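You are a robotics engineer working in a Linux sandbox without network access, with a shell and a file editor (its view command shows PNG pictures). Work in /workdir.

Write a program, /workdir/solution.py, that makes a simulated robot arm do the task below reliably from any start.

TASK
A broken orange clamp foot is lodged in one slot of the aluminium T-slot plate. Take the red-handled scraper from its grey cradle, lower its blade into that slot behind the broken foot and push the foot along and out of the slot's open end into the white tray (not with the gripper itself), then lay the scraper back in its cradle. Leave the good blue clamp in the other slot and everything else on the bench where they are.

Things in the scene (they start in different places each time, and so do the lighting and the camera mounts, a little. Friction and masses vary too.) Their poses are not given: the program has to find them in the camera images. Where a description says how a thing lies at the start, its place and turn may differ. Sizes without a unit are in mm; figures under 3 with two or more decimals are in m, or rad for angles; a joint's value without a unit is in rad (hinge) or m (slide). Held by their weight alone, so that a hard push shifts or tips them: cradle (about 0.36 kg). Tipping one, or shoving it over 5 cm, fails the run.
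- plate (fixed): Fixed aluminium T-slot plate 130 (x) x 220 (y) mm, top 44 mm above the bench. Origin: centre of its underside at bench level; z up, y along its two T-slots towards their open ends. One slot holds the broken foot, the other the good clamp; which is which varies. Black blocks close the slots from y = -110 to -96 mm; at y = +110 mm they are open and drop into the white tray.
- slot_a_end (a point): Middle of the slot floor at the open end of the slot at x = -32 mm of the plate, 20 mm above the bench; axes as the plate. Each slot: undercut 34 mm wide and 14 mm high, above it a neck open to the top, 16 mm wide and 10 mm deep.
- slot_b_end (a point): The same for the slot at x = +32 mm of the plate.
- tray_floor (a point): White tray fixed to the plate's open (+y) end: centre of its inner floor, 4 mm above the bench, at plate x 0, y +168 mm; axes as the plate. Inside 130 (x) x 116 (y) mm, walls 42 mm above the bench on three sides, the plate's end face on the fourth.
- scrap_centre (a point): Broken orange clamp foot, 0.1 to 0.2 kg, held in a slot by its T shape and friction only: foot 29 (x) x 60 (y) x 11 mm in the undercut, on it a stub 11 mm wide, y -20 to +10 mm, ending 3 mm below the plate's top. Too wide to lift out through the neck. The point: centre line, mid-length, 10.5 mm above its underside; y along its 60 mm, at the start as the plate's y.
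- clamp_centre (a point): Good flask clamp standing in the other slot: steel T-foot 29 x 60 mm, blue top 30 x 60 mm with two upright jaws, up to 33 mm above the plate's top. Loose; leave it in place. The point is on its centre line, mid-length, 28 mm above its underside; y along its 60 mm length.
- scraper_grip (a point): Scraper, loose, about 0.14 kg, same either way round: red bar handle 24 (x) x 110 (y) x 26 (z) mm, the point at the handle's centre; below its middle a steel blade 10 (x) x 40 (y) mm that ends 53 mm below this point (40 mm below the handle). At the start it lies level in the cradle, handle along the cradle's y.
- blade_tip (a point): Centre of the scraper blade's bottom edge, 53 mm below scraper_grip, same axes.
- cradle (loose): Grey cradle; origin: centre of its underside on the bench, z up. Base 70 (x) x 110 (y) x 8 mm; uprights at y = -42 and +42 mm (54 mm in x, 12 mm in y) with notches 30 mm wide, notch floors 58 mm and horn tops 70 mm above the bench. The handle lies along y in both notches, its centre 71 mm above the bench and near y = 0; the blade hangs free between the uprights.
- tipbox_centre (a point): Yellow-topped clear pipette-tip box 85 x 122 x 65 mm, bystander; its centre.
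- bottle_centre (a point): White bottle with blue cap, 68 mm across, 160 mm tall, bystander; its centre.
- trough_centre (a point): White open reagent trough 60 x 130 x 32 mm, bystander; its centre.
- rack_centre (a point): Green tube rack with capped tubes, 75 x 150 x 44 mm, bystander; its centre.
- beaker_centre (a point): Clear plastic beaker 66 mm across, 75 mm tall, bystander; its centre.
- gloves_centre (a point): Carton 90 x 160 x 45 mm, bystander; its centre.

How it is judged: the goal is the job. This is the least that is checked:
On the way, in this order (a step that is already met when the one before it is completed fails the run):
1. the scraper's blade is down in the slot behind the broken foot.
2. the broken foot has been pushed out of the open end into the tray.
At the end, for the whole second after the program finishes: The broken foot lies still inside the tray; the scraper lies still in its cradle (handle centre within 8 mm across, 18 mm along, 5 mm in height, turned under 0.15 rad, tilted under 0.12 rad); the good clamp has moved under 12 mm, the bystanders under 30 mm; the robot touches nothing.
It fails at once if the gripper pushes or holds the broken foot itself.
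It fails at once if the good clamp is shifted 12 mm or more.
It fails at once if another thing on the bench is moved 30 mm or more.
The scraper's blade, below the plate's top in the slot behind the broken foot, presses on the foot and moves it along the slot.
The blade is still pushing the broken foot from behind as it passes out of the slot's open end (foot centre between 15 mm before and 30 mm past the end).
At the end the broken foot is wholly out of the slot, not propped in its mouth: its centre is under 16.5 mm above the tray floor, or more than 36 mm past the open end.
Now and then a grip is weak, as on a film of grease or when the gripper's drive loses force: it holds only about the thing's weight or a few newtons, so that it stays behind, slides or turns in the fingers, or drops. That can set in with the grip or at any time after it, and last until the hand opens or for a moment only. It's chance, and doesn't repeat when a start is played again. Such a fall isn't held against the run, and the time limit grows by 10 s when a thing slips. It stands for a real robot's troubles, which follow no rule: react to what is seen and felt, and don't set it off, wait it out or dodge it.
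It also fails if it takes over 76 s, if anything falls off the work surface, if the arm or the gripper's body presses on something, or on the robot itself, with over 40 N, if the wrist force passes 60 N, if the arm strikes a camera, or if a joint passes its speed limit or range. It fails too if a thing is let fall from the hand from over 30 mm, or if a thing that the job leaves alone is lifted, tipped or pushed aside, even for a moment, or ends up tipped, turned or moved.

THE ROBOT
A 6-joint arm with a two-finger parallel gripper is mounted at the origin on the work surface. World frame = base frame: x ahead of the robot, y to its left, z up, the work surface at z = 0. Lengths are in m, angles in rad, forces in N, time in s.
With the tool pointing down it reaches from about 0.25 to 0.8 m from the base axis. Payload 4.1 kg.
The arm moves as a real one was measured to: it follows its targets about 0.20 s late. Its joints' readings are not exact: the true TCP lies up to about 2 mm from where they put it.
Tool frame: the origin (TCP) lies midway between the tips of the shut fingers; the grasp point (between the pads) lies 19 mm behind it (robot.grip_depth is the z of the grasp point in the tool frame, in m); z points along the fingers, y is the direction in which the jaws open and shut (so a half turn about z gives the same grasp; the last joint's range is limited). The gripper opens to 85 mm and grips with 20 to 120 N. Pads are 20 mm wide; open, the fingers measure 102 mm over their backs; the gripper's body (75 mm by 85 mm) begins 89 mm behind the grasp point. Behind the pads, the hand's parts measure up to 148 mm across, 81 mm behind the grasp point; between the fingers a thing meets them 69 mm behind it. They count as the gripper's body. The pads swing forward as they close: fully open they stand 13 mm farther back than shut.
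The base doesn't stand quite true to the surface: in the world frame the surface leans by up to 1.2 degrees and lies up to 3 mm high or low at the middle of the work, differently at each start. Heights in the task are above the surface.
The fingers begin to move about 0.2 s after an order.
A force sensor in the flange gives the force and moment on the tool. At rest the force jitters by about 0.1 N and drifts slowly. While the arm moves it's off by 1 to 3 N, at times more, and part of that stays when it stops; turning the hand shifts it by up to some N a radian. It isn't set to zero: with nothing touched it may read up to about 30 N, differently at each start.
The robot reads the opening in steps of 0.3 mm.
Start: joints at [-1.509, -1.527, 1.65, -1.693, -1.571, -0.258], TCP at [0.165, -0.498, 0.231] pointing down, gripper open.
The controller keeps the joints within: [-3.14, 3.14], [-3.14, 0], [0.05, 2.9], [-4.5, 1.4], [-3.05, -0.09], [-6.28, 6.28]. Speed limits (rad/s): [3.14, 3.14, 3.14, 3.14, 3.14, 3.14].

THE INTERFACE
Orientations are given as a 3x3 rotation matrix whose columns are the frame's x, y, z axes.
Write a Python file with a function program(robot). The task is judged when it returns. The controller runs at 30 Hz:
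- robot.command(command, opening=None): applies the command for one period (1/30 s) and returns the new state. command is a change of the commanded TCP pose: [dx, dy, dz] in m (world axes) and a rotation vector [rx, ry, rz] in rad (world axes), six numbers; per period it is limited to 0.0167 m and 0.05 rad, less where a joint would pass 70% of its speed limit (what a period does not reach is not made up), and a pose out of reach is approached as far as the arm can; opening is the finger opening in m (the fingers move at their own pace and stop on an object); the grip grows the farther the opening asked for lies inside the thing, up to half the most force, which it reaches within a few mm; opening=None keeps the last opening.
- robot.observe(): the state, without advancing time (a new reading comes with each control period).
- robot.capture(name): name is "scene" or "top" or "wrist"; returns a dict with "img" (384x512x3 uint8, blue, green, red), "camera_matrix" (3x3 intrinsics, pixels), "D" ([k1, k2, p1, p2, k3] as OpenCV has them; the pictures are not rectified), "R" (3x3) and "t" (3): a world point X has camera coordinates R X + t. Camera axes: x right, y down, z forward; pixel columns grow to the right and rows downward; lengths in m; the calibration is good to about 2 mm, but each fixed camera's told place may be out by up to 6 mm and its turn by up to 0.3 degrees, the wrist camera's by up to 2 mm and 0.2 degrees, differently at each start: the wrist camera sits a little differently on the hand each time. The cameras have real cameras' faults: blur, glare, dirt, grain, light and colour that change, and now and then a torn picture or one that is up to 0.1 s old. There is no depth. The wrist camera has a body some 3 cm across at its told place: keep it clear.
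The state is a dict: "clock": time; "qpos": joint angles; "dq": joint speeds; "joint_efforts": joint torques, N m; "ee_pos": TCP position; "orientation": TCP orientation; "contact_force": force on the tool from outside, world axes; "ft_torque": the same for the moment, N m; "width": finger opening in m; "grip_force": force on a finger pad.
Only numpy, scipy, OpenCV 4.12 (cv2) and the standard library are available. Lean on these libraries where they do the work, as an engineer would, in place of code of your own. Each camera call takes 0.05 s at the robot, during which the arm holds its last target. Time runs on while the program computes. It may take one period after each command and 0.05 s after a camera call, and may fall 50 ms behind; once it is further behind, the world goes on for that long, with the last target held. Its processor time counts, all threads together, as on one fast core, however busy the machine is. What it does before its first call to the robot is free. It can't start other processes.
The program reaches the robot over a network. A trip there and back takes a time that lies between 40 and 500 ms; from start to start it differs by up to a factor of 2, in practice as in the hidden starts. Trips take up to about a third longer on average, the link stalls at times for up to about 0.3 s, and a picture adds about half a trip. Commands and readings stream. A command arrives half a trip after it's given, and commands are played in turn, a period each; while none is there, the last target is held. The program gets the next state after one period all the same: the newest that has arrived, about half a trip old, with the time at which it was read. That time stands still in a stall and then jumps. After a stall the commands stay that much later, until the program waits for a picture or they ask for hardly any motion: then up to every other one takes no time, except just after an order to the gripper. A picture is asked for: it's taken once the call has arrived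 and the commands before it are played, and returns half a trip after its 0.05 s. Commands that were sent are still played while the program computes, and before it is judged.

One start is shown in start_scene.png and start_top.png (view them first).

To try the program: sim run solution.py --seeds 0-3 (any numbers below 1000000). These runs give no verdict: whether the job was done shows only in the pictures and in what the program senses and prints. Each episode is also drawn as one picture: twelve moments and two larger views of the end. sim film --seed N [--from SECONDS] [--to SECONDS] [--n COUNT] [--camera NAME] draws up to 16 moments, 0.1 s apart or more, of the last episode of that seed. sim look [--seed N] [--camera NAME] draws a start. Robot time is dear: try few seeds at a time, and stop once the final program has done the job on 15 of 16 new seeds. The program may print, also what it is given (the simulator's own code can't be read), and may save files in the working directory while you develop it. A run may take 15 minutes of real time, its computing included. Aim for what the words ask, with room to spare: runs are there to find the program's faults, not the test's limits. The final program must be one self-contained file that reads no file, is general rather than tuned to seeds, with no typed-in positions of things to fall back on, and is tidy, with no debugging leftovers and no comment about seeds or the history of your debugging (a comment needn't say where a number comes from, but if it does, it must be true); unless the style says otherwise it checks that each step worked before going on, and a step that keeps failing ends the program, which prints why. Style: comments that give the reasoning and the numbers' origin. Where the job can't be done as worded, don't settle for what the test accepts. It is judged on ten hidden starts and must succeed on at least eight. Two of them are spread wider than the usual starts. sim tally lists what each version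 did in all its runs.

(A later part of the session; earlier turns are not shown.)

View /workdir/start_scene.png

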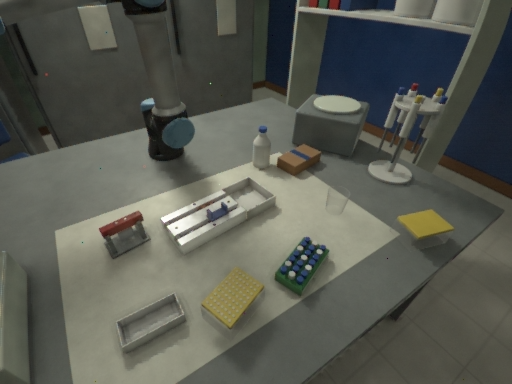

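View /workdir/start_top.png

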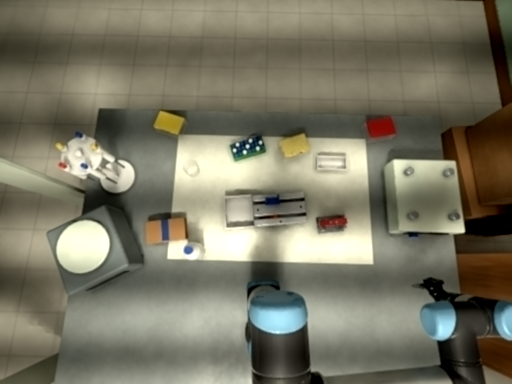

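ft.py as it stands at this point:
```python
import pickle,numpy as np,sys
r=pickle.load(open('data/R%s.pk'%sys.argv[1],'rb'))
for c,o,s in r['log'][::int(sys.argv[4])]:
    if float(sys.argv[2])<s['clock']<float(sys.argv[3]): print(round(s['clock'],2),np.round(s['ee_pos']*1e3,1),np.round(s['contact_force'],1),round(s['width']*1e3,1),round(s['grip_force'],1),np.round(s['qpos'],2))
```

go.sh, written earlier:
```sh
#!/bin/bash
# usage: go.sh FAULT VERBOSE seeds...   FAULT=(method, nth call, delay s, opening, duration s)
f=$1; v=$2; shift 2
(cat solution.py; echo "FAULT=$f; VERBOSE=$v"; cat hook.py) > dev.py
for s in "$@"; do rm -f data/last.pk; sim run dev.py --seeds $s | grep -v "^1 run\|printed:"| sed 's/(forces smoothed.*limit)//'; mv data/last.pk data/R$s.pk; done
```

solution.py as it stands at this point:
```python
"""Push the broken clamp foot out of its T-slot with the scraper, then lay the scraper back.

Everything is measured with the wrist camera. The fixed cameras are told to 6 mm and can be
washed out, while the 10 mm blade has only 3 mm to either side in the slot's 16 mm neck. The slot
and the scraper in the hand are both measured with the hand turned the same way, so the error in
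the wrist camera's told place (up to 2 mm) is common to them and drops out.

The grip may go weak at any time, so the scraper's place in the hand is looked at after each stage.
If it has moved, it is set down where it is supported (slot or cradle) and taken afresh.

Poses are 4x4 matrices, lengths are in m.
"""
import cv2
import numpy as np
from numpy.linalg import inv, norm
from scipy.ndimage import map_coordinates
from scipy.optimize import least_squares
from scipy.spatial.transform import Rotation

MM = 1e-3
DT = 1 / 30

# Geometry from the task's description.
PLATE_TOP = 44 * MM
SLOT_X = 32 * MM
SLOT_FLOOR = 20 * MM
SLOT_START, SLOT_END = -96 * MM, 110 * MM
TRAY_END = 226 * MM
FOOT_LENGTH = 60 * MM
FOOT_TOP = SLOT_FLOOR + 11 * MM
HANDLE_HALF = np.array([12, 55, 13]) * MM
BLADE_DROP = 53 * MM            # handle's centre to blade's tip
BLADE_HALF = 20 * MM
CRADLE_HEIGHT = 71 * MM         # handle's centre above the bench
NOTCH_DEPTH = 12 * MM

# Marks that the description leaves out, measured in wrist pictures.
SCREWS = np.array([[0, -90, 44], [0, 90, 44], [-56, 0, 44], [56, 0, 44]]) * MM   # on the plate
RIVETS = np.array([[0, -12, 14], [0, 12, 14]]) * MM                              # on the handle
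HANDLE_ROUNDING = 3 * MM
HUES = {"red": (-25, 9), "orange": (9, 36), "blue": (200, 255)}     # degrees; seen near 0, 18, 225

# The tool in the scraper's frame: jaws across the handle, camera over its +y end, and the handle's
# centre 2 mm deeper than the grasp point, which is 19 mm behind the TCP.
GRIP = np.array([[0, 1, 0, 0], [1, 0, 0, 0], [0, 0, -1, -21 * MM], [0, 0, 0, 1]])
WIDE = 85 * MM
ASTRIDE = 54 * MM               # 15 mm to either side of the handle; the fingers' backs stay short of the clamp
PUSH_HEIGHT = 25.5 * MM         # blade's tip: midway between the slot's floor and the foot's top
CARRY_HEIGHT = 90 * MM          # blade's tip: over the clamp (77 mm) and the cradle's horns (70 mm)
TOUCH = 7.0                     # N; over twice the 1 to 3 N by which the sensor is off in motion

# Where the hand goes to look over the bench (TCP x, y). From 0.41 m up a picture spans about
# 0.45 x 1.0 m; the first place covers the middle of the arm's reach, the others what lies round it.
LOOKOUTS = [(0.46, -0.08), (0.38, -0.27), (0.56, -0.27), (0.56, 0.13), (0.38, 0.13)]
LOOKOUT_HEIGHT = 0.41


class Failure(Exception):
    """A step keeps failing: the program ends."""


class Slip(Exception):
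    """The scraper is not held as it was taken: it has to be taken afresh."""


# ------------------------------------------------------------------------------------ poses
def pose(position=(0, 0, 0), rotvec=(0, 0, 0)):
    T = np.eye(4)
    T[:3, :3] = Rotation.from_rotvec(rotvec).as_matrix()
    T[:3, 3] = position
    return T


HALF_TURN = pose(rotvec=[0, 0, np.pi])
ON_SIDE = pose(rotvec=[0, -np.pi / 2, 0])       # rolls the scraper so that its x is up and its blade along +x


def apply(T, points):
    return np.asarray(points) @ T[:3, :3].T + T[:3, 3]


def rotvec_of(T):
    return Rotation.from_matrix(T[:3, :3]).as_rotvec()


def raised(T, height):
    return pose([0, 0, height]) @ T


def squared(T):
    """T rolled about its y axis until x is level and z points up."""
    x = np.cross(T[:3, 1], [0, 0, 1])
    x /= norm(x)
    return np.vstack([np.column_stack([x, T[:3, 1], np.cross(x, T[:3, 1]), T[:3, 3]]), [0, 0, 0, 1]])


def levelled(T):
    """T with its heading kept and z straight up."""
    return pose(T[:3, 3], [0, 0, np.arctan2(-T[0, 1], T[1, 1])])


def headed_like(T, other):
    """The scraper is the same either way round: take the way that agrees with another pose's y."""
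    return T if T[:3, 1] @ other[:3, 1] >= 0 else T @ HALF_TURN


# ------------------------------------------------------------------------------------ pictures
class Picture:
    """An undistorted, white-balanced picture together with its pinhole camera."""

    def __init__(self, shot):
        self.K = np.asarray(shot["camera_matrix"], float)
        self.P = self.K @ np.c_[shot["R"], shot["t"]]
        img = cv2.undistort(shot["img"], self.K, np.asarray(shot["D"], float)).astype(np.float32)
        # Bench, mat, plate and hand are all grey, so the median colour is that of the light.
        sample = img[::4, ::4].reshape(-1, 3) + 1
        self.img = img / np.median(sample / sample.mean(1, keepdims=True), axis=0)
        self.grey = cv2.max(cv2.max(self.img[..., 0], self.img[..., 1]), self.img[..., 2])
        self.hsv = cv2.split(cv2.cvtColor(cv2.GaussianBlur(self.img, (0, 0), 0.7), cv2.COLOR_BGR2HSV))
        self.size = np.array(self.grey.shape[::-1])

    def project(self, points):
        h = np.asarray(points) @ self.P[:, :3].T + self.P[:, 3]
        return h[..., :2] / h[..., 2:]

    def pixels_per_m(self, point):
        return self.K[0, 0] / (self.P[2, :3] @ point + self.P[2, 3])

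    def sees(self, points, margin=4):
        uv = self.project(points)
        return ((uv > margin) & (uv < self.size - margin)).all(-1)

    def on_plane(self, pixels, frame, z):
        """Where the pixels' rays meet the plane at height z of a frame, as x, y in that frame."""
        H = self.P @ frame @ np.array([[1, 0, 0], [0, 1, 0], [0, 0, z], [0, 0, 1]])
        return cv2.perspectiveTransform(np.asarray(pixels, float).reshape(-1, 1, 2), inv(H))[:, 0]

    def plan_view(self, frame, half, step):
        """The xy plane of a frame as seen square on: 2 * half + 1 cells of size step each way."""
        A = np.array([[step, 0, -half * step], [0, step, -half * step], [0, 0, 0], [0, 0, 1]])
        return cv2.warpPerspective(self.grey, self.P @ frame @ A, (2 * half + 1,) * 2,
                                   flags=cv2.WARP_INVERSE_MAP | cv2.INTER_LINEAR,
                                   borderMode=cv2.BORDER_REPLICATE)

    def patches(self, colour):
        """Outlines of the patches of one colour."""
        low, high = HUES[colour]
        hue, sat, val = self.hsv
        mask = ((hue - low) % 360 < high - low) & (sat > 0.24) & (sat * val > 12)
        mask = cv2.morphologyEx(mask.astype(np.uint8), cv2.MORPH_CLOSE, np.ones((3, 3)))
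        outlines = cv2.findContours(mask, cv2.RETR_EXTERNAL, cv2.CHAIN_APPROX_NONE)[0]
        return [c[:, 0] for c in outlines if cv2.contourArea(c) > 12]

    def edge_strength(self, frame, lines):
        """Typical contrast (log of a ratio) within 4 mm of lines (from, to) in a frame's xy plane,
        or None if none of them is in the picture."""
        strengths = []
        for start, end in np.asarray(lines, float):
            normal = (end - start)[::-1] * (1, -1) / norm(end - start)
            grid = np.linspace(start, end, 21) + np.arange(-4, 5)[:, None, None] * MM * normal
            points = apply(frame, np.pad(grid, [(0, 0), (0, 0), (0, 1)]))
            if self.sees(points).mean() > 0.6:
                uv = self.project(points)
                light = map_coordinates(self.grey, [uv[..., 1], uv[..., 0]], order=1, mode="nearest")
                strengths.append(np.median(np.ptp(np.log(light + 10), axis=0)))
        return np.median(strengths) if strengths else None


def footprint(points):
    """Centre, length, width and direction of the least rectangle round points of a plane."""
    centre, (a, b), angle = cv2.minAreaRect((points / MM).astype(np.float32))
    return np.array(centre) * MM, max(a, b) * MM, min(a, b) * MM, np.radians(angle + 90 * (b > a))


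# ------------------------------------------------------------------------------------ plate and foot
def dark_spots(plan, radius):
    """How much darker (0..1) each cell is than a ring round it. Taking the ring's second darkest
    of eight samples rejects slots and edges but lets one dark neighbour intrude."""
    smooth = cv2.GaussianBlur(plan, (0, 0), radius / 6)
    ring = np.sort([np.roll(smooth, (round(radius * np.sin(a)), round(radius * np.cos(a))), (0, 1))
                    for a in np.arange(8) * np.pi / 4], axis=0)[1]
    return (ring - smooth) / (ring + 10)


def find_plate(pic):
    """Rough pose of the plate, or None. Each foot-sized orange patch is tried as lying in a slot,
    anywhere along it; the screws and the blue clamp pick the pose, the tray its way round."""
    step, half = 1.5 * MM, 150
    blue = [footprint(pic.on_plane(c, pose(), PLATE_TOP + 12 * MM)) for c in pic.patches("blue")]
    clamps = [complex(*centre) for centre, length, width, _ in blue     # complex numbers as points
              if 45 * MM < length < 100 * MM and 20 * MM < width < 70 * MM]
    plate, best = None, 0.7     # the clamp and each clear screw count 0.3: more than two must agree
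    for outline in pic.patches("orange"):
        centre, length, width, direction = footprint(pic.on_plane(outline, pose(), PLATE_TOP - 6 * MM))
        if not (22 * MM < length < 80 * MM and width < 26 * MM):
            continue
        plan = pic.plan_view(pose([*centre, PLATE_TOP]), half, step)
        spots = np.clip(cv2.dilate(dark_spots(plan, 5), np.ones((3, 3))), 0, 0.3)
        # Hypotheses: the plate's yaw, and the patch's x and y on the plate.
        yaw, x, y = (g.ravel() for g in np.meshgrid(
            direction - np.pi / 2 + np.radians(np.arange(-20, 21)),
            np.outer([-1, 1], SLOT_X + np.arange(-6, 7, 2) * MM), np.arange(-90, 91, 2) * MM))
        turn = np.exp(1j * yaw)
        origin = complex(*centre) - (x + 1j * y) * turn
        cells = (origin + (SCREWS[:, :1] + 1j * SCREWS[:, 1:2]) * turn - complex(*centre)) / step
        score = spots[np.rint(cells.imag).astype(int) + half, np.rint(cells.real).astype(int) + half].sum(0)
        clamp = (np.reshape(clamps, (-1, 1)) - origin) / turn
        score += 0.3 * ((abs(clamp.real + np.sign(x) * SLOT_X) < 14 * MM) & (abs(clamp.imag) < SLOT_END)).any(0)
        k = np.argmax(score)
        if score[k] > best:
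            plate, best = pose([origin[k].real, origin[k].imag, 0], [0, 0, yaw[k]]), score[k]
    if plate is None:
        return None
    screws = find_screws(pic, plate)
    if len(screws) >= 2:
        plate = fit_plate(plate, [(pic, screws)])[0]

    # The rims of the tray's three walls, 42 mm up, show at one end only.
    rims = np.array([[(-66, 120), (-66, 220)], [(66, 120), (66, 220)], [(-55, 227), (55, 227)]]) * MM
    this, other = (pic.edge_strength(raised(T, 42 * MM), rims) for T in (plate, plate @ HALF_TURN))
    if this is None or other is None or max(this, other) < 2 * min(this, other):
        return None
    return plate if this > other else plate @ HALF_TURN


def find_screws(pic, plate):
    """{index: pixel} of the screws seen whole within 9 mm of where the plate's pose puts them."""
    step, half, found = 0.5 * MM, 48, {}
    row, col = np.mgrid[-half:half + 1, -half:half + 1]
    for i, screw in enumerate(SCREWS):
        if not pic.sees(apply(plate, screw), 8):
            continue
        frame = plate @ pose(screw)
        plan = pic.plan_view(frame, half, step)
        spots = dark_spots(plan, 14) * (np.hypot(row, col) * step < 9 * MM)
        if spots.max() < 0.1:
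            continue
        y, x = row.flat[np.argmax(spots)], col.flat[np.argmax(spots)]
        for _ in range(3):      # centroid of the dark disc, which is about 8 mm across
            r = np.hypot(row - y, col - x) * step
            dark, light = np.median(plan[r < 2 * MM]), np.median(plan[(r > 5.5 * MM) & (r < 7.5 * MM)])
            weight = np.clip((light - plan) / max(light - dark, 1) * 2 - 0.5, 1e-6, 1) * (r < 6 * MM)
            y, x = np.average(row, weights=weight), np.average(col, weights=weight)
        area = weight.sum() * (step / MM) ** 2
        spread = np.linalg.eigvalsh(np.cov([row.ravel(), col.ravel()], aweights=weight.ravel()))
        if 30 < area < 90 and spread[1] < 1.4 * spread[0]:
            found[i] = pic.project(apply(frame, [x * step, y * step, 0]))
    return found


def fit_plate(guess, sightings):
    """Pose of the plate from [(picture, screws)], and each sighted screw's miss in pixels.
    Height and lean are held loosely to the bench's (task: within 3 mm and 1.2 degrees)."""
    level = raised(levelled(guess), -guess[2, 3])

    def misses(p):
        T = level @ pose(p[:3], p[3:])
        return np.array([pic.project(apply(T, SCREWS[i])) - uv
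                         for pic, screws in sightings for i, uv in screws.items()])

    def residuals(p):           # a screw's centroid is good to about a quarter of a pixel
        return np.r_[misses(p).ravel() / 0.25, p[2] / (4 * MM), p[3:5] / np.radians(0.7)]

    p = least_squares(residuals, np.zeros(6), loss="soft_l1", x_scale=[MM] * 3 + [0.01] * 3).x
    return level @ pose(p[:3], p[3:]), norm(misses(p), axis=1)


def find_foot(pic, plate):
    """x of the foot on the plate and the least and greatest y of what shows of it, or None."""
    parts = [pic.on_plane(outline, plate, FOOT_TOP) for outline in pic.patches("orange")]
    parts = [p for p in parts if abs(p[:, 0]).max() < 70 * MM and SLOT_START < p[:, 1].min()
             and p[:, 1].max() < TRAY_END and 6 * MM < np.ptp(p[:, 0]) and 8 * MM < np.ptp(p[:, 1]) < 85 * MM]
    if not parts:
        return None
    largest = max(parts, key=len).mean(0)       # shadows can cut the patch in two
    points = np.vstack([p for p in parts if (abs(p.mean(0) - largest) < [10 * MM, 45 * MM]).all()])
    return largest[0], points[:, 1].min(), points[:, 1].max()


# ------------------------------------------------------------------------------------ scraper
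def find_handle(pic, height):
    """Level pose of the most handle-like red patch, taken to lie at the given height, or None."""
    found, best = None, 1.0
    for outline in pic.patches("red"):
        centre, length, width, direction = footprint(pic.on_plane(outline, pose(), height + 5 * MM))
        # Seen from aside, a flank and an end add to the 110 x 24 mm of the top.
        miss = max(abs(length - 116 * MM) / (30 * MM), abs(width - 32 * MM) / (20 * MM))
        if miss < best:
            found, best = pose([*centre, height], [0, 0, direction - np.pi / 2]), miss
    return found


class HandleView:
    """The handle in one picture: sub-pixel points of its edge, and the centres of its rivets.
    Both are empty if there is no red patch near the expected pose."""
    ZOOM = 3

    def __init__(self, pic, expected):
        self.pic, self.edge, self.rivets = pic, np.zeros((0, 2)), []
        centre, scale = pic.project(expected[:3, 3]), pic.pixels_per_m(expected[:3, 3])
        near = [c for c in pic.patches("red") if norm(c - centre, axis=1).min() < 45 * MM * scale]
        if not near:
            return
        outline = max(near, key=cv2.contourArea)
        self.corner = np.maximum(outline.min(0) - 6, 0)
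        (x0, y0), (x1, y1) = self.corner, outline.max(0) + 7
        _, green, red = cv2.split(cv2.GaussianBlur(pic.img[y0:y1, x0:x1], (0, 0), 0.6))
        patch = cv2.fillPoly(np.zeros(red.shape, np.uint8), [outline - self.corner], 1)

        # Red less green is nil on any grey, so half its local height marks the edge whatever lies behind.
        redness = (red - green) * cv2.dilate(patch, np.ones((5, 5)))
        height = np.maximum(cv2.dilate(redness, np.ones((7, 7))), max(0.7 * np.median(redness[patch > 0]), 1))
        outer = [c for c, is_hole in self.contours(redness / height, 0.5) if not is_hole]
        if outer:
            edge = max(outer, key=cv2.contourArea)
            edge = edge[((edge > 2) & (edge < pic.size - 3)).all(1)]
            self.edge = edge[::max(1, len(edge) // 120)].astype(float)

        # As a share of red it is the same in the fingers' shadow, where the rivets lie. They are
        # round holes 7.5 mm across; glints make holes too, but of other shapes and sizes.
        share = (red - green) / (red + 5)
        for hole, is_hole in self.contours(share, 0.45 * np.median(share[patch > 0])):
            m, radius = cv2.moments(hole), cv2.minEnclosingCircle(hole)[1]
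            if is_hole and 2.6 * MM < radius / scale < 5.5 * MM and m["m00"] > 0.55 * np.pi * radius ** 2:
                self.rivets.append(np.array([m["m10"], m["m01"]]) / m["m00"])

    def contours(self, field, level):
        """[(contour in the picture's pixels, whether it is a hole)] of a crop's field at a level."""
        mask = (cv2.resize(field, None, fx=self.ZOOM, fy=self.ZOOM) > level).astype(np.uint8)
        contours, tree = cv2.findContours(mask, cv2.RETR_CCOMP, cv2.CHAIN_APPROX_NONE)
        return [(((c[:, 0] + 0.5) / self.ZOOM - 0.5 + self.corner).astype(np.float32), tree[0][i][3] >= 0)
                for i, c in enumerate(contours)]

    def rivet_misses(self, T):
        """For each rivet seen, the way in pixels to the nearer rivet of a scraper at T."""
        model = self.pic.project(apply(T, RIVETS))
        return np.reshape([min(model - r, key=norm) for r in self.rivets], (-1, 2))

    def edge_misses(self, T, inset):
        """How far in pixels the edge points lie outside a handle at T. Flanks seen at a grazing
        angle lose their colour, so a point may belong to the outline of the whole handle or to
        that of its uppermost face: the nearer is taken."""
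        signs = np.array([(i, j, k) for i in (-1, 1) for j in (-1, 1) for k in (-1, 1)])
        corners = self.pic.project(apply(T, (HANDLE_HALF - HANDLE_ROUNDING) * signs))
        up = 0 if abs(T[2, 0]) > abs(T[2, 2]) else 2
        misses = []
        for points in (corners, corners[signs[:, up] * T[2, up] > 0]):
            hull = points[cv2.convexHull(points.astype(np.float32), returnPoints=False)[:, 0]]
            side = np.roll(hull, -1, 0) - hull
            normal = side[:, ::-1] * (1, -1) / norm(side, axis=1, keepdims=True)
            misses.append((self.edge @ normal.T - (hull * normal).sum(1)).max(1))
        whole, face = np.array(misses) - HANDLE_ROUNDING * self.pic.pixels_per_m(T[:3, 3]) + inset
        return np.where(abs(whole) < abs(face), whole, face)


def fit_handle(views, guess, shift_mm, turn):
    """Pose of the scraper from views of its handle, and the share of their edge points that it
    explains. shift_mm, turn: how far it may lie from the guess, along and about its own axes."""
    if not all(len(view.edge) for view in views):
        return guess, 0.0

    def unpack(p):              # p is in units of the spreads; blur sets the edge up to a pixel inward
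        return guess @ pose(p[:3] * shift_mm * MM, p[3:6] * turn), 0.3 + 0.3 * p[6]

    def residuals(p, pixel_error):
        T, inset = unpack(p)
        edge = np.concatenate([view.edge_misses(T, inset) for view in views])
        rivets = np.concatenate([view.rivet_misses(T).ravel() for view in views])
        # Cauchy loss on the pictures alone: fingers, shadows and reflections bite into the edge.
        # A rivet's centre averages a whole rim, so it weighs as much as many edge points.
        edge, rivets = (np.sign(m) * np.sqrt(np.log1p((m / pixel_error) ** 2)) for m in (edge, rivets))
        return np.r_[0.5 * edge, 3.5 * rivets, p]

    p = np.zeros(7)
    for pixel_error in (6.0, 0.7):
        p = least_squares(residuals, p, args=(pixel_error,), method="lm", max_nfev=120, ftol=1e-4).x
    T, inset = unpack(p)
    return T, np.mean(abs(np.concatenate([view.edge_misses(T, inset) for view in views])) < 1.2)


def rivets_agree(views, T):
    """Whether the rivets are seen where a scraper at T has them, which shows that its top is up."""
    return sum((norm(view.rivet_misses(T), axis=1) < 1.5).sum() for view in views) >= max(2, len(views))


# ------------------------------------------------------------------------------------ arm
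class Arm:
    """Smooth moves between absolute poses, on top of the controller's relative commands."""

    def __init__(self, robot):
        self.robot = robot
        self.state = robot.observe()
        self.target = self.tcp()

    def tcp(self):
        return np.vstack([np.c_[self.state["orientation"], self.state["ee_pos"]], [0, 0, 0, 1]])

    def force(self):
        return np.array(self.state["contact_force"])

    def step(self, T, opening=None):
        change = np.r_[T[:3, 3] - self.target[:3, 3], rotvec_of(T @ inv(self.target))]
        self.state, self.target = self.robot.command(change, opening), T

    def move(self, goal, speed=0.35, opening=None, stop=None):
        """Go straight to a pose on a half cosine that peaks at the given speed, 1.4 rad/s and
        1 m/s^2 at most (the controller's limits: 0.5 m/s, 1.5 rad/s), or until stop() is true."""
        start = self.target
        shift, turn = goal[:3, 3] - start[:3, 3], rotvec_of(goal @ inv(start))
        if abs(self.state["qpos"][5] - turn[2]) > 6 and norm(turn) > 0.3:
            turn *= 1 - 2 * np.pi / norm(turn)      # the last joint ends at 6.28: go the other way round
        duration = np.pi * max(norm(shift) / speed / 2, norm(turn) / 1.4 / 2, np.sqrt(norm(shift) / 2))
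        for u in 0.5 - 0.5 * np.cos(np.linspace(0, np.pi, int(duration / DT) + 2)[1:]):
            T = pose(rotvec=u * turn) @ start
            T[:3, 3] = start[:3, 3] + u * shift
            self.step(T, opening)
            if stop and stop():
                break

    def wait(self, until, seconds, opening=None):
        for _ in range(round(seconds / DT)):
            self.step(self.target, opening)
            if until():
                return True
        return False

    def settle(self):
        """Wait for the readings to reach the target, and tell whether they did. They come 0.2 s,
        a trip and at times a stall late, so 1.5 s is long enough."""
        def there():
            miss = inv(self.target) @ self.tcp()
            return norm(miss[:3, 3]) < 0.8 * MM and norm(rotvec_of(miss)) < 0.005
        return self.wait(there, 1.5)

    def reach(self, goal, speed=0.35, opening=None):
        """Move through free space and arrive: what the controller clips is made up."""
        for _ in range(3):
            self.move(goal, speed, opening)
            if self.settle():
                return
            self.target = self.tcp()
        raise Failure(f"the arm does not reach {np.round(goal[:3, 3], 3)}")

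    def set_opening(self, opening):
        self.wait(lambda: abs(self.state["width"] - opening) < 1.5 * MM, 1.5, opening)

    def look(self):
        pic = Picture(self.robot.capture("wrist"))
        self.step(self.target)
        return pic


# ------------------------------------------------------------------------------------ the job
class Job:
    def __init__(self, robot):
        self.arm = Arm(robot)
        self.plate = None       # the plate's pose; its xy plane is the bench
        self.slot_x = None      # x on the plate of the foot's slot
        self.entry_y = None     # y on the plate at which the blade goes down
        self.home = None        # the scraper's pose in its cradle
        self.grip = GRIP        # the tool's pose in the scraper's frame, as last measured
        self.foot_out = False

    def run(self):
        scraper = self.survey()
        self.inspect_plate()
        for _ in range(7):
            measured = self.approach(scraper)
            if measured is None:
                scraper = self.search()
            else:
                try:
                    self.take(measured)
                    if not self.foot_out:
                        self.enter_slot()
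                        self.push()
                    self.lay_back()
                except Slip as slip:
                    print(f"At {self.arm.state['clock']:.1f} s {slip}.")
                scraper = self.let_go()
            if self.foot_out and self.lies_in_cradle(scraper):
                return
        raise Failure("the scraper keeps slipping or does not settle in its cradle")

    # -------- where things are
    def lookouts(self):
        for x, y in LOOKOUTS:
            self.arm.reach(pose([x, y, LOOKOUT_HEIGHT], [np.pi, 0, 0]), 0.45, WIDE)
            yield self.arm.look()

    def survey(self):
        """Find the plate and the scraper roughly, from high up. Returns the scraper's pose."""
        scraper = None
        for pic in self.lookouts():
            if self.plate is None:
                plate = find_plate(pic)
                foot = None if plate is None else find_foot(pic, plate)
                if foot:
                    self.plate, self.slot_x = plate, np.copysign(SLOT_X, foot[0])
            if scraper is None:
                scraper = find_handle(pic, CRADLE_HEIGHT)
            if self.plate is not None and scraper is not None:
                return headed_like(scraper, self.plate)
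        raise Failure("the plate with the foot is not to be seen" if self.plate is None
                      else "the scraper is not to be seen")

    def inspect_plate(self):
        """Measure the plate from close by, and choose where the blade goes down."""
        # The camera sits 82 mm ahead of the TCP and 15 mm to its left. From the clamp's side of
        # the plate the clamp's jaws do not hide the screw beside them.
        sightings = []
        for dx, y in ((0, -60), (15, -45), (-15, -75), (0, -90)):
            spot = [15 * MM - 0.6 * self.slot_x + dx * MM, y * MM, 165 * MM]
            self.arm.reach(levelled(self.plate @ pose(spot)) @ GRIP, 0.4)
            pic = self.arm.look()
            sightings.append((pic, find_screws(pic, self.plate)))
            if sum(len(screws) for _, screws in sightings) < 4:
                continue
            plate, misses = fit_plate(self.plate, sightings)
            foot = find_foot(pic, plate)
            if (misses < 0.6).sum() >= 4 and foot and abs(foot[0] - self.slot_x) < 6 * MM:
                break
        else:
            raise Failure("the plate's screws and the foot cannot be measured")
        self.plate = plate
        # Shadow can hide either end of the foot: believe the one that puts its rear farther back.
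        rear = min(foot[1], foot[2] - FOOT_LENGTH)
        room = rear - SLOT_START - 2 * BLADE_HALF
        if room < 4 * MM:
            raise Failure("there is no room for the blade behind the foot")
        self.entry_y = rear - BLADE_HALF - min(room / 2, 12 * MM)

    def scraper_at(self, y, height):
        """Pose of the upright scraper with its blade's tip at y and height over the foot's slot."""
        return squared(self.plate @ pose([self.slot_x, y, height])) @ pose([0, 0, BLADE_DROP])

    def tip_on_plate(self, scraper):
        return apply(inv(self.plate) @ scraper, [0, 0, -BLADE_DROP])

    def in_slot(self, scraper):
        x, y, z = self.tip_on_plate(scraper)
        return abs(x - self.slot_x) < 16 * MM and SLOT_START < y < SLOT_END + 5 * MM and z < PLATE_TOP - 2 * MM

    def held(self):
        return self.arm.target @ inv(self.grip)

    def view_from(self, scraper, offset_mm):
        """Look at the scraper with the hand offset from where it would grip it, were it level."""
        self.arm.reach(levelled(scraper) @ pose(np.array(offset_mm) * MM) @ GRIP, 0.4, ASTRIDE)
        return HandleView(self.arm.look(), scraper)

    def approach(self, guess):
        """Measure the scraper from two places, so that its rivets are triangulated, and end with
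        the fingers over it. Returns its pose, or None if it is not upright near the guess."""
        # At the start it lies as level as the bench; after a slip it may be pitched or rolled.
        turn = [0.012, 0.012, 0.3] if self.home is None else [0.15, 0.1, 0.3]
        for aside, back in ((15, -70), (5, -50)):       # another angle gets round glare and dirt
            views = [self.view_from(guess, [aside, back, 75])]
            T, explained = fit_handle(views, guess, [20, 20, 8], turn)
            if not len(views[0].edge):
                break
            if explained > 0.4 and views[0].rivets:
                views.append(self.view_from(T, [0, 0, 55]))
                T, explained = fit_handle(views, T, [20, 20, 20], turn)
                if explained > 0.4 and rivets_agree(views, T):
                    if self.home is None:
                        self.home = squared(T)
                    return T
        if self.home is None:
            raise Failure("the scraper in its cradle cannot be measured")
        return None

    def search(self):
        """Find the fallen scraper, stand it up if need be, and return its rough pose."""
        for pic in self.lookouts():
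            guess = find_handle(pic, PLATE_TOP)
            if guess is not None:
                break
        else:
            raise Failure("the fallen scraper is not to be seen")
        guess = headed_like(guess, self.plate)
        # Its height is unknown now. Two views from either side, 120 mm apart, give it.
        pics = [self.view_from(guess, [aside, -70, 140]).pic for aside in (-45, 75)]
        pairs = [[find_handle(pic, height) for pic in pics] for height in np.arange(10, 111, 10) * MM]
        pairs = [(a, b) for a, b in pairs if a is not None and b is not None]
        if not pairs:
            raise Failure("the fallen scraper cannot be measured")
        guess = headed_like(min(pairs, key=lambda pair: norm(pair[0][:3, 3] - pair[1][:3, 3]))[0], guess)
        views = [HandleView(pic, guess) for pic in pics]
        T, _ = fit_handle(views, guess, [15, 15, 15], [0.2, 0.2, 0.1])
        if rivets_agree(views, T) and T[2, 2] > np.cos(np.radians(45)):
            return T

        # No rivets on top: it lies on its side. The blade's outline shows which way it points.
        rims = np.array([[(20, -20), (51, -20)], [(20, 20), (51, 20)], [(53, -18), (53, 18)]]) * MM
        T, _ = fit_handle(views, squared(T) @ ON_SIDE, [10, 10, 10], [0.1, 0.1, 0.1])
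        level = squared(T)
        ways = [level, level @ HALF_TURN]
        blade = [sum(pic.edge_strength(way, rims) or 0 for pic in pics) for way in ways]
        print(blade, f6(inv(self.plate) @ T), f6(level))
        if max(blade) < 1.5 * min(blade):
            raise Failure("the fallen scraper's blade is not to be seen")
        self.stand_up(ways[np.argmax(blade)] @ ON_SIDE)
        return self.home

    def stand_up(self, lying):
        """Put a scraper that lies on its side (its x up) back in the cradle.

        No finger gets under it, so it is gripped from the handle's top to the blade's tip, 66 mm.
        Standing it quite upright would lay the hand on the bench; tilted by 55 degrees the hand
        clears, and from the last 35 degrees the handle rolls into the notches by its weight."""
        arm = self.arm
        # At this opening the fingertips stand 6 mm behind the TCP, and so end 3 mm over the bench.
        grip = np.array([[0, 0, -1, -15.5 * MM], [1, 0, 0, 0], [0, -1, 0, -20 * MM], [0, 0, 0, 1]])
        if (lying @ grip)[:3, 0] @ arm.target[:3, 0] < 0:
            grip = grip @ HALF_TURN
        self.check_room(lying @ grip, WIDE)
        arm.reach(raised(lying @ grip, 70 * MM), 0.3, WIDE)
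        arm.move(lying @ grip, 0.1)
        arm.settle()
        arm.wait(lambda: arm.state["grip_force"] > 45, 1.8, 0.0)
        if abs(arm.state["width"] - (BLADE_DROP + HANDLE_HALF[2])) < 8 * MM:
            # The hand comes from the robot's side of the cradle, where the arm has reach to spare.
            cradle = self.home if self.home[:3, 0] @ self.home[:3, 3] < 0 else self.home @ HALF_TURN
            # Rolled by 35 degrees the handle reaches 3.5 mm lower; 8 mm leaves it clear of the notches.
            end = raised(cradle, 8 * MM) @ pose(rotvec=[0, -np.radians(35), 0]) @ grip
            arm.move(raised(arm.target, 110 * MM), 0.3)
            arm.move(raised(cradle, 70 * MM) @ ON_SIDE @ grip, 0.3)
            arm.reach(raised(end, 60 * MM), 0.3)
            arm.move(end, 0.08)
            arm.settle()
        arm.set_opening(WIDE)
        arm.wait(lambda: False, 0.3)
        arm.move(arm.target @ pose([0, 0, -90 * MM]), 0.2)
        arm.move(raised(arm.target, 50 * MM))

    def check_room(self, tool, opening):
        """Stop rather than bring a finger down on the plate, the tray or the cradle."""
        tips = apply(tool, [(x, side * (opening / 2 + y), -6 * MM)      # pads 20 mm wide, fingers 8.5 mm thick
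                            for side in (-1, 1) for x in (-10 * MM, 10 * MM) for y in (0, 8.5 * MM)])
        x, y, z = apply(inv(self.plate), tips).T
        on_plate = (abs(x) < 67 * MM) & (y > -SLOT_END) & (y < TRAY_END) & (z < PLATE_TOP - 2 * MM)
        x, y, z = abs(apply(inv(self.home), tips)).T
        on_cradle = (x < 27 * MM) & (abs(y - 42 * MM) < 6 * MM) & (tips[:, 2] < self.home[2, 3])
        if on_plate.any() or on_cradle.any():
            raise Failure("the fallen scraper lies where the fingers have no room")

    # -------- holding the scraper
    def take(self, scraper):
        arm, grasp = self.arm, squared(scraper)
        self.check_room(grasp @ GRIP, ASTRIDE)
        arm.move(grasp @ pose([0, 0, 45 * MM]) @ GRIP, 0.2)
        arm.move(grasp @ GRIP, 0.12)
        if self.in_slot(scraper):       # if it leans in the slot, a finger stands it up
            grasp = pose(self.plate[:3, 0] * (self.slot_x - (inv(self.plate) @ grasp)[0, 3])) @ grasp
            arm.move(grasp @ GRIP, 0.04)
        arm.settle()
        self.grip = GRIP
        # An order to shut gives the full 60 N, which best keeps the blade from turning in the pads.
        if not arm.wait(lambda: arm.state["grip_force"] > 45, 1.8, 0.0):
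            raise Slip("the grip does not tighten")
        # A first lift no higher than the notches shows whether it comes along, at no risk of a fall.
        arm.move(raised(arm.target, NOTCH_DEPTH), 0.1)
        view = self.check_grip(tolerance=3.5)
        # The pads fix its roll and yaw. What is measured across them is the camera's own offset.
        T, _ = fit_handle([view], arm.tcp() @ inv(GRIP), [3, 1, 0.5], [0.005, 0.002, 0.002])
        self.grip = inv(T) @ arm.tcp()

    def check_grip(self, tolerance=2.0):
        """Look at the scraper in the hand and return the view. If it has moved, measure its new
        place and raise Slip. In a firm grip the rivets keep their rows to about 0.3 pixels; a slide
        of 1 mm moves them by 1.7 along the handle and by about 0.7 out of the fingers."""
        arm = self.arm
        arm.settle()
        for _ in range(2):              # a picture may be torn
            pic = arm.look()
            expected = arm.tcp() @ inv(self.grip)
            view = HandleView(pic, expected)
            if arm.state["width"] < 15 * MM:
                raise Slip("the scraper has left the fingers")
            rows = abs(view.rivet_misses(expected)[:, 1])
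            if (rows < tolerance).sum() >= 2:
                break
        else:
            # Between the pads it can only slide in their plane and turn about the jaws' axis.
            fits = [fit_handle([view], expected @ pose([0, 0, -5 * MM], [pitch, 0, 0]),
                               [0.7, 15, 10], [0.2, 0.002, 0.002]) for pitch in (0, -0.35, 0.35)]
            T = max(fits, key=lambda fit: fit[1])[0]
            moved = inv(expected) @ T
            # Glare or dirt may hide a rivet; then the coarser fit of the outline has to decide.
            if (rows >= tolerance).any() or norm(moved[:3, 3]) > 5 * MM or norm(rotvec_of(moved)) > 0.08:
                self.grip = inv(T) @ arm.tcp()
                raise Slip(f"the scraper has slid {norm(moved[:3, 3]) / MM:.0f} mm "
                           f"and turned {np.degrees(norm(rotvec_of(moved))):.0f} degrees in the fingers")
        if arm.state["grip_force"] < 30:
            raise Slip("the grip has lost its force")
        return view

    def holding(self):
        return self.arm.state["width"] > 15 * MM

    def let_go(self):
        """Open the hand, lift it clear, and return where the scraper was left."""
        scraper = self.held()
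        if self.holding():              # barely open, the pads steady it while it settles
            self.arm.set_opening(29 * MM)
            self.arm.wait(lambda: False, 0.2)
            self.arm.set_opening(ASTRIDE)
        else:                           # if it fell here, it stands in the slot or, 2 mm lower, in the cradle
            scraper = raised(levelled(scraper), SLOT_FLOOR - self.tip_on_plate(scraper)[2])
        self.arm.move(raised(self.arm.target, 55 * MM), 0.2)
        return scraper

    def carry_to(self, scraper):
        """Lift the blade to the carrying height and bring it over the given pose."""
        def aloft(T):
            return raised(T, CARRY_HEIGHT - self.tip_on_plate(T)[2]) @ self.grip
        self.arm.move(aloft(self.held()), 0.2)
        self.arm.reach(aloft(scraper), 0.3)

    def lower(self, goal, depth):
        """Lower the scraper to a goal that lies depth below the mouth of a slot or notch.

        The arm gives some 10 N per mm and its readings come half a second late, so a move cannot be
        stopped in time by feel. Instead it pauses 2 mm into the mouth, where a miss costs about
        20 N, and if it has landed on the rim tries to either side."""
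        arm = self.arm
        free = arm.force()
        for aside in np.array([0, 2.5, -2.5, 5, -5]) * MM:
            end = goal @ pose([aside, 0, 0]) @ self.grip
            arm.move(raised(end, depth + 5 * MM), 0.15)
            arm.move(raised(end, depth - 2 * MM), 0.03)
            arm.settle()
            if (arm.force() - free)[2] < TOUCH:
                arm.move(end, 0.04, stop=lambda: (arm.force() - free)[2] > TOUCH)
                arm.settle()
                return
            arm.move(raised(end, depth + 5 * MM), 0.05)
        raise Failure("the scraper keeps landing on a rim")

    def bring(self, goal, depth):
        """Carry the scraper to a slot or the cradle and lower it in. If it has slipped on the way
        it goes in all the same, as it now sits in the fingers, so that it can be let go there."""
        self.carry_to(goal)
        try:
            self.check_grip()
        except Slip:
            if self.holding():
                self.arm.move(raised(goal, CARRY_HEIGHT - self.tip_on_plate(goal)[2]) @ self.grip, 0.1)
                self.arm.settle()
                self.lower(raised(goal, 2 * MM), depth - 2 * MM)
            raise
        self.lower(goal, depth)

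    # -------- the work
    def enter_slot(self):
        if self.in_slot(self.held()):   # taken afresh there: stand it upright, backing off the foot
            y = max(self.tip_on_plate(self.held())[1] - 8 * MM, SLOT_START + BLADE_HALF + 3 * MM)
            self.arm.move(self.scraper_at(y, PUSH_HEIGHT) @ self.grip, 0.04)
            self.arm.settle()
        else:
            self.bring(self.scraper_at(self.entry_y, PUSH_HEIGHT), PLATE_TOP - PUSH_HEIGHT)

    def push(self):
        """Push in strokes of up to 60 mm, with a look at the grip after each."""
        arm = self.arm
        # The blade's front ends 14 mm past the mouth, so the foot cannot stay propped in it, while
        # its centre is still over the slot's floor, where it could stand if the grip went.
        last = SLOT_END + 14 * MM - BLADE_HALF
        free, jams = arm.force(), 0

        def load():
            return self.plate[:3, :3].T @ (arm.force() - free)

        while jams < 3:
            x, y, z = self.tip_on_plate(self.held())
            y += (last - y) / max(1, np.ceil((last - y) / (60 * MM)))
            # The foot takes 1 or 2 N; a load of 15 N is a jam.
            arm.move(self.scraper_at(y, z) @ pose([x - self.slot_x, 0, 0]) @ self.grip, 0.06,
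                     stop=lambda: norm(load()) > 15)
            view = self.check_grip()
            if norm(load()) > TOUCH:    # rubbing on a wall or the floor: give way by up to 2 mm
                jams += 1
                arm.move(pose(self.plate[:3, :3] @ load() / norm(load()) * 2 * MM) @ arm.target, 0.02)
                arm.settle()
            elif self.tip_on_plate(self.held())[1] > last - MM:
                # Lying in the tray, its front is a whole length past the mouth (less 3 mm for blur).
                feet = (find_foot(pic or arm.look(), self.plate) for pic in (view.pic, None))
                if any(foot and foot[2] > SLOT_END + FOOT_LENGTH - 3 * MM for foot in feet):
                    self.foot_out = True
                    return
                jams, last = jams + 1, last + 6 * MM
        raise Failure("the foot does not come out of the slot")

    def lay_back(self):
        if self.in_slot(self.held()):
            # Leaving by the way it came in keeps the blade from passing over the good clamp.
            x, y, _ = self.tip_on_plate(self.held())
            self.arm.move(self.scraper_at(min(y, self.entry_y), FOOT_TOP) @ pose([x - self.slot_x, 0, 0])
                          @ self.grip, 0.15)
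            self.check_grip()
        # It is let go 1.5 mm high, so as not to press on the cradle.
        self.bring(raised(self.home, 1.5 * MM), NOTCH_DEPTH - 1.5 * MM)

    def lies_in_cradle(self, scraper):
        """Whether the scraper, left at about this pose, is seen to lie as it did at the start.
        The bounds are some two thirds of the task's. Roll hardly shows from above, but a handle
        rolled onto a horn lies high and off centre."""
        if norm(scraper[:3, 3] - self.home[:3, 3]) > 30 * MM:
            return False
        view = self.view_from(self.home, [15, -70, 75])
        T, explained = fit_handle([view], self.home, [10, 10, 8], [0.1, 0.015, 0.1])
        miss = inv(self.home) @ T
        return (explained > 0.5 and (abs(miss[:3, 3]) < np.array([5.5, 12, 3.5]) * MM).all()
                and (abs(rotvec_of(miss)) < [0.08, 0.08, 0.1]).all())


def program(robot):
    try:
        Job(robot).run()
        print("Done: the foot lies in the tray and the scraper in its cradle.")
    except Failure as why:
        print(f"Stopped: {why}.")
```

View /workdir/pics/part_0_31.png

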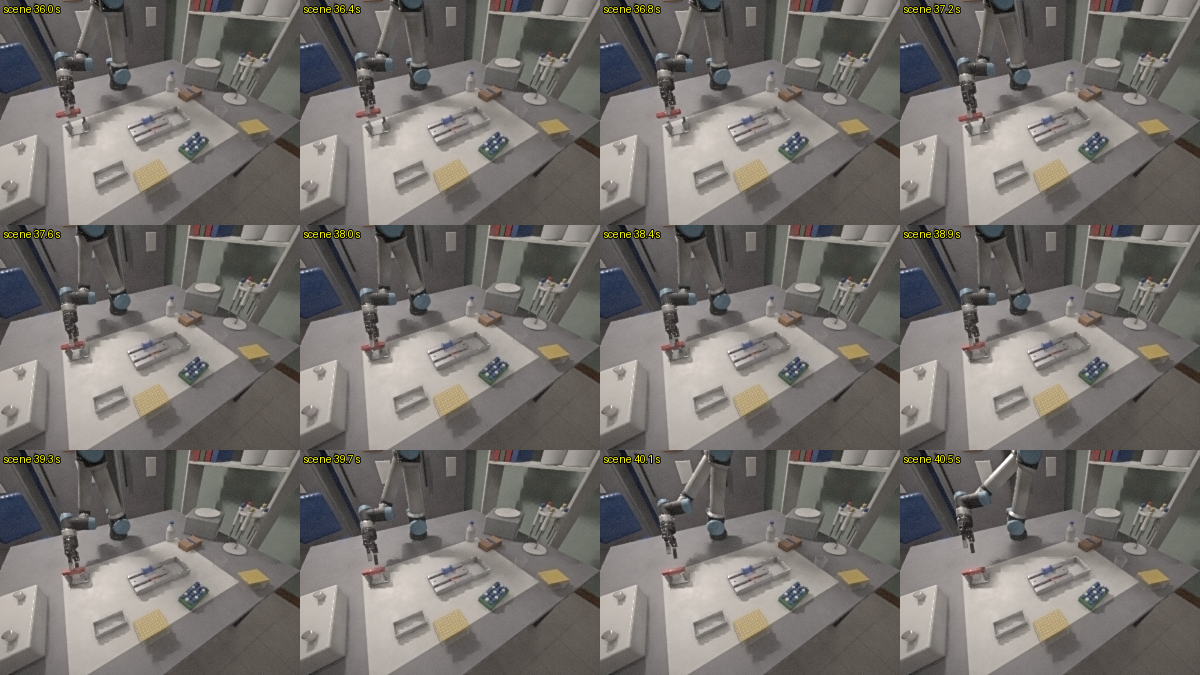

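```bash
cd /workdir; python3 - <<'E'
s=open('solution.py').read()
def rep(a,b):
    global s
    assert s.count(a)==1,a
    s=s.replace(a,b)
rep("        print(blade, f6(inv(self.plate) @ T), f6(level))\n","")
rep('''        # At this opening the fingertips stand 6 mm behind the TCP, and so end 3 mm over the bench.
        grip = np.array([[0, 0, -1, -15.5 * MM]''','''        # The handle's centre lies 12 mm over the bench, and at this opening the fingertips stand
        # some 6 mm behind the TCP: they end 4 mm over the bench.
        grip = np.array([[0, 0, -1, -14 * MM]''')
rep('''            # The hand comes from the robot's side of the cradle, where the arm has reach to spare.
            cradle = self.home if self.home[:3, 0] @ self.home[:3, 3] < 0 else self.home @ HALF_TURN
''','''            # The wrist will be about 0.22 m out on the cradle's +x side. The robot's side is clear
            # of bystanders, but not if that would fold the elbow to its limit.
            near, far = sorted([self.home, self.home @ HALF_TURN], key=lambda T: T[:3, 0] @ T[:3, 3])
            cradle = near if norm(apply(near, [0.22, 0, 0])[:2]) > 0.3 else far
''')
rep('''        1 m/s^2 at most''','''        1.5 m/s^2 at most''')
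rep("np.sqrt(norm(shift) / 2))","np.sqrt(norm(shift) / 1.5 / 2))")
rep('''            if explained > 0.4 and views[0].rivets:
                views.append(self.view_from(T, [0, 0, 55]))
                T, explained = fit_handle(views, T, [20, 20, 20], turn)
                if explained > 0.4 and rivets_agree(views, T):
                    if self.home is None:
                        self.home = squared(T)
                    return T
        if self.home is None:
''','''            if explained > 0.4 and (views[0].rivets or first):
                views.append(self.view_from(T, [0, 0, 55]))
                T, explained = fit_handle(views, T, [20, 20, 20], turn)
                if explained > 0.4 and rivets_agree(views, T) or first and explained > 0.7:
                    if first:
                        self.home = squared(T)
                    return T
        if first:
''')
rep('''        turn = [0.012, 0.012, 0.3] if self.home is None else [0.15, 0.1, 0.3]
''','''        first = self.home is None
        turn = [0.012, 0.012, 0.3] if first else [0.15, 0.1, 0.3]
''')
rep('''            if not len(views[0].edge):
                break
''','''            if not first and not len(views[0].edge):
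                break
''')
rep('''            if (rows < tolerance).sum() >= 2:
                break''','''            if (rows < tolerance).sum() > (rows >= tolerance).sum():
                break''')
rep('''            # Glare or dirt may hide a rivet; then the coarser fit of the outline has to decide.
            if (rows >= tolerance).any() or norm(moved[:3, 3]) > 5 * MM or norm(rotvec_of(moved)) > 0.08:''','''            # If glare or dirt hides the rivets the outline decides, which is good to 6 mm and 3 degrees.
            if len(rows) or norm(moved[:3, 3]) > 8 * MM or norm(rotvec_of(moved)) > 0.1:''')
rep('''            self.arm.wait(lambda: False, 0.2)
            self.arm.set_opening(ASTRIDE)
''','''            self.arm.pause(0.2)
''')
rep("self.arm.move(raised(self.arm.target, 55 * MM), 0.2)","self.arm.move(raised(self.arm.target, 55 * MM), 0.2, ASTRIDE)")
rep("arm.wait(lambda: False, 0.3)","arm.pause(0.3)")
rep('''    def settle(self):''','''    def pause(self, seconds):
        self.wait(lambda: False, seconds)

    def settle(self):''')
rep('''    def look(self):''','''    def squeeze(self):
        """Shut the fingers and tell whether they grip. An order to shut gives the full 60 N, which
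        best keeps the scraper from turning between the pads."""
        return self.wait(lambda: self.state["grip_force"] > 45, 1.8, 0.0)

    def look(self):''')
rep('''        # An order to shut gives the full 60 N, which best keeps the blade from turning in the pads.
        if not arm.wait(lambda: arm.state["grip_force"] > 45, 1.8, 0.0):
''','''        if not arm.squeeze():
''')
rep('''        arm.wait(lambda: arm.state["grip_force"] > 45, 1.8, 0.0)
        if abs(''','''        if arm.squeeze() and abs(''')
rep('''it pauses 2 mm into the mouth, where a miss costs about
        20 N,''','''it pauses 3 mm into the mouth, where a miss costs about
        30 N,''')
rep('''            arm.move(raised(end, depth - 2 * MM), 0.03)
            arm.settle()
''','''            arm.move(raised(end, depth - 3 * MM), 0.035)
            arm.settle()
            arm.pause(0.1)
''')
rep('''self.grip, 0.06,
''','''self.grip, 0.08,
''')
rep('''                # Lying in the tray, its front is a whole length past the mouth (less 3 mm for blur).
                feet = (find_foot(pic or arm.look(), self.plate) for pic in (view.pic, None))
                if any(foot and foot[2] > SLOT_END + FOOT_LENGTH - 3 * MM for foot in feet):
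''','''                if self.foot_in_tray(view.pic) or self.foot_in_tray(arm.look()):
''')
rep('''    def lay_back(self):''','''    def foot_in_tray(self, pic):
        """Lying in the tray, the foot's front is a whole length past the mouth (less 3 mm for blur)."""
        foot = find_foot(pic, self.plate)
        return foot is not None and foot[2] > SLOT_END + FOOT_LENGTH - 3 * MM

    def lay_back(self):''')
rep('''        arm.move(grasp @ GRIP, 0.12)''','''        arm.move(grasp @ GRIP, 0.15)''')
open('solution.py','w').write(s)
E
cat solution.py > clear.py; cat >> clear.py <<'E'

def probe(self):
    arm=self.arm
    def touch(d):
        T0=arm.target;arm.pause(.5);f=arm.force();n=0
        while (f-arm.force())@d<4 and n<220:
            arm.step(pose(d*0.00006)@arm.target);n+=1
        r=(arm.tcp()[:3,3]-T0[:3,3])@d;arm.move(T0,.02);arm.settle();return round(r*1e3,1)
    x,z=self.plate[:3,0],self.plate[:3,2]
    print('entry: +x,-x,floor',touch(x),touch(-x),touch(-z))
    arm.move(self.scraper_at(.09,PUSH_HEIGHT)@self.grip,.06);arm.settle()
    print('end  : +x,-x,floor',touch(x),touch(-x),touch(-z))
    raise Failure('probe')
Job.push=probe
E
sim run clear.py --seeds 40-42 | grep -v drawn
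```

```bash
cd /workdir; ./go.sh "('push',1,0.5,0.02415,99)" 1 30; python3 ft.py 30 17 26 8;
```

```text
seed 40: ran (49.6 s)
  peaks (forces smoothed over 0.04 s; joint_speed as a share of its limit): {'wrist_N': 8.53, 'joint_speed': 0.38}
  printed:
    entry: +x,-x,floor 4.0 2.4 6.2
    end  : +x,-x,floor 4.8 1.6 7.6
    Stopped: probe.
seed 41: ran (47.22 s)
  peaks (forces smoothed over 0.04 s; joint_speed as a share of its limit): {'wrist_N': 8.37, 'joint_speed': 0.39}
  printed:
    entry: +x,-x,floor 3.5 3.5 4.7
    end  : +x,-x,floor 4.5 2.0 3.4
    Stopped: probe.
seed 42: ran (50.99 s)
  peaks (forces smoothed over 0.04 s; joint_speed as a share of its limit): {'wrist_N': 8.7, 'joint_speed': 0.37}
  printed:
    entry: +x,-x,floor 3.3 3.0 6.1
    end  : +x,-x,floor 4.6 1.8 6.2
    Stopped: probe.
3 run
```

```text
seed 30: ran (47.37 s, 0.07 s of it while the program computed)
  peaks : {'wrist_N': 7.45, 'joint_speed': 0.42}
      0.0-2.9 survey [ 470.9 -356.4   71.     0.     0.     6.8] 
      2.9-6.0 inspect_plate  
      6.0-10.0 approach [ 464.7 -361.3   72.1   -0.1   -0.2    6.8] 
      10.0-13.4 take  [ 0.3 -0.2  0.1 -0.   0.   0. ]
      13.4-19.2 enter_slot  
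    At 21.5 s the scraper has slid 12 mm and turned 0 degrees in the fingers.
      21.5-22.8 let_go [530.2 -58.2  73.1   0.1  -0.    3.1] 
      22.8-26.2 approach [529.5 -60.2  71.6   0.2  -0.3   3.2] 
      26.2-29.6 take  [ 0.2  0.1 -0.   0.   0.   0. ]
      29.6-30.5 enter_slot  
      30.5-34.8 push  
      34.8-42.8 lay_back  
      42.8-44.1 let_go [ 464.7 -361.3   73.6   -0.1   -0.     6.8] 
      44.1-45.8 lies_in_cradle True 
    Done: the foot lies in the tray and the scraper in its cradle.
seed 30 drawn, picture: /workdir/pics/film_29_30.png
17.14 [532.5 -90.1 107.9] [ 3.4 -8.2  4.2] 21.6 60.4 [-0.42 -1.41  1.85 -2.01 -1.57 -2.04]
17.42 [532.2 -89.9  83.8] [ 4.  -7.8  4.6] 21.6 60.4 [-0.42 -1.38  1.88 -2.07 -1.57 -2.04]
17.64 [532.2 -89.9  76.3] [ 3.4 -8.2  4. ] 21.6 60.4 [-0.42 -1.37  1.89 -2.09 -1.57 -2.04]
17.95 [532.2 -90.   73.2] [ 3.3 -8.1  4.5] 21.6 60.4 [-0.42 -1.37  1.9  -2.1  -1.57 -2.04]
18.12 [532.2 -89.9  73.1] [ 3.2 -8.3  4.4] 21.6 60.4 [-0.42 -1.37  1.9  -2.1  -1.57 -2.04]
18.49 [532.2 -89.9  72.4] [ 2.7 -8.5  4.7] 21.6 60.4 [-0.42 -1.37  1.9  -2.1  -1.57 -2.04]
18.72 [532.3 -90.   68.8] [ 3.2 -7.2  5.5] 21.6 60.4 [-0.42 -1.36  1.91 -2.11 -1.57 -2.04]
19.02 [532.2 -89.9  59.8] [ 2.7 -8.7  4.3] 21.6 60.4 [-0.42 -1.35  1.92 -2.13 -1.57 -2.04]
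19.29 [532.2 -89.9  57.7] [ 3.2 -8.5  4.3] 21.6 60.4 [-0.42 -1.35  1.92 -2.14 -1.57 -2.04]
19.52 [532.2 -89.9  57.6] [ 3.5 -8.8  4.5] 21.6 60.4 [-0.42 -1.35  1.92 -2.14 -1.57 -2.04]
19.83 [531.9 -85.2  57.5] [ 3.6 -9.9  4.1] 21.6 60.4 [-0.41 -1.35  1.92 -2.14 -1.57 -2.04]
20.06 [531.3 -72.   57.6] [ 3.3 -8.7  4.7] 21.6 60.4 [-0.39 -1.36  1.93 -2.14 -1.57 -2.01]
20.34 [530.3 -53.8  57.6] [ 3.6 -7.5  5.5] 24.2 0.0 [-0.35 -1.37  1.94 -2.15 -1.57 -1.98]
21.07 [530.  -47.6  57.7] [ 3.9 -9.3  6. ] 24.2 0.3 [-0.34 -1.37  1.94 -2.15 -1.57 -1.97]
21.83 [530.  -47.6  57.7] [ 4.1 -9.2  5.9] 24.2 0.3 [-0.34 -1.37  1.94 -2.15 -1.57 -1.97]
22.08 [530.  -47.6  57.7] [ 3.9 -8.8  5.8] 25.4 0.0 [-0.34 -1.37  1.94 -2.15 -1.57 -1.97]
22.35 [529.9 -47.5  57.7] [ 3.7 -8.6  6.2] 28.9 0.0 [-0.34 -1.37  1.94 -2.15 -1.57 -1.97]
22.64 [530.  -47.5  57.7] [ 3.6 -8.6  6.2] 28.9 0.0 [-0.34 -1.37  1.94 -2.15 -1.57 -1.97]
22.84 [529.8 -47.4  64. ] [ 3.4 -8.1  4.9] 33.7 0.0 [-0.34 -1.38  1.93 -2.13 -1.57 -1.97]
23.15 [530.2 -47.6 100.2] [ 3.3 -7.7  5.3] 54.1 0.0 [-0.34 -1.42  1.88 -2.03 -1.57 -1.97]
23.43 [534.3 -64.4 114.8] [ 4.2 -7.6  5.1] 54.1 0.0 [-0.37 -1.42  1.84 -1.99 -1.57 -2.  ]
23.68 [ 545.5 -110.9  124.1] [ 3.9 -9.5  6.1] 54.1 0.0 [-0.44 -1.39  1.78 -1.96 -1.57 -2.07]
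23.91 [ 548.5 -125.4  126.7] [ 3.4 -8.4  5.2] 54.1 0.0 [-0.47 -1.38  1.75 -1.95 -1.57 -2.09]
24.72 [ 549.  -127.3  127.1] [ 2.6 -7.8  5.7] 54.1 0.0 [-0.47 -1.37  1.75 -1.95 -1.57 -2.09]
24.98 [ 548.6 -125.9  126.6] [ 3.9 -9.3  5.9] 54.1 0.0 [-0.47 -1.38  1.75 -1.95 -1.57 -2.09]
25.21 [ 543.4 -107.6  121.5] [ 4.  -8.6  5.9] 54.1 0.0 [-0.44 -1.39  1.79 -1.97 -1.57 -2.07]
25.51 [531.3 -66.3 109.9] [ 3.2 -7.6  5.5] 54.1 0.0 [-0.38 -1.42  1.86 -2.   -1.57 -2.  ]
```

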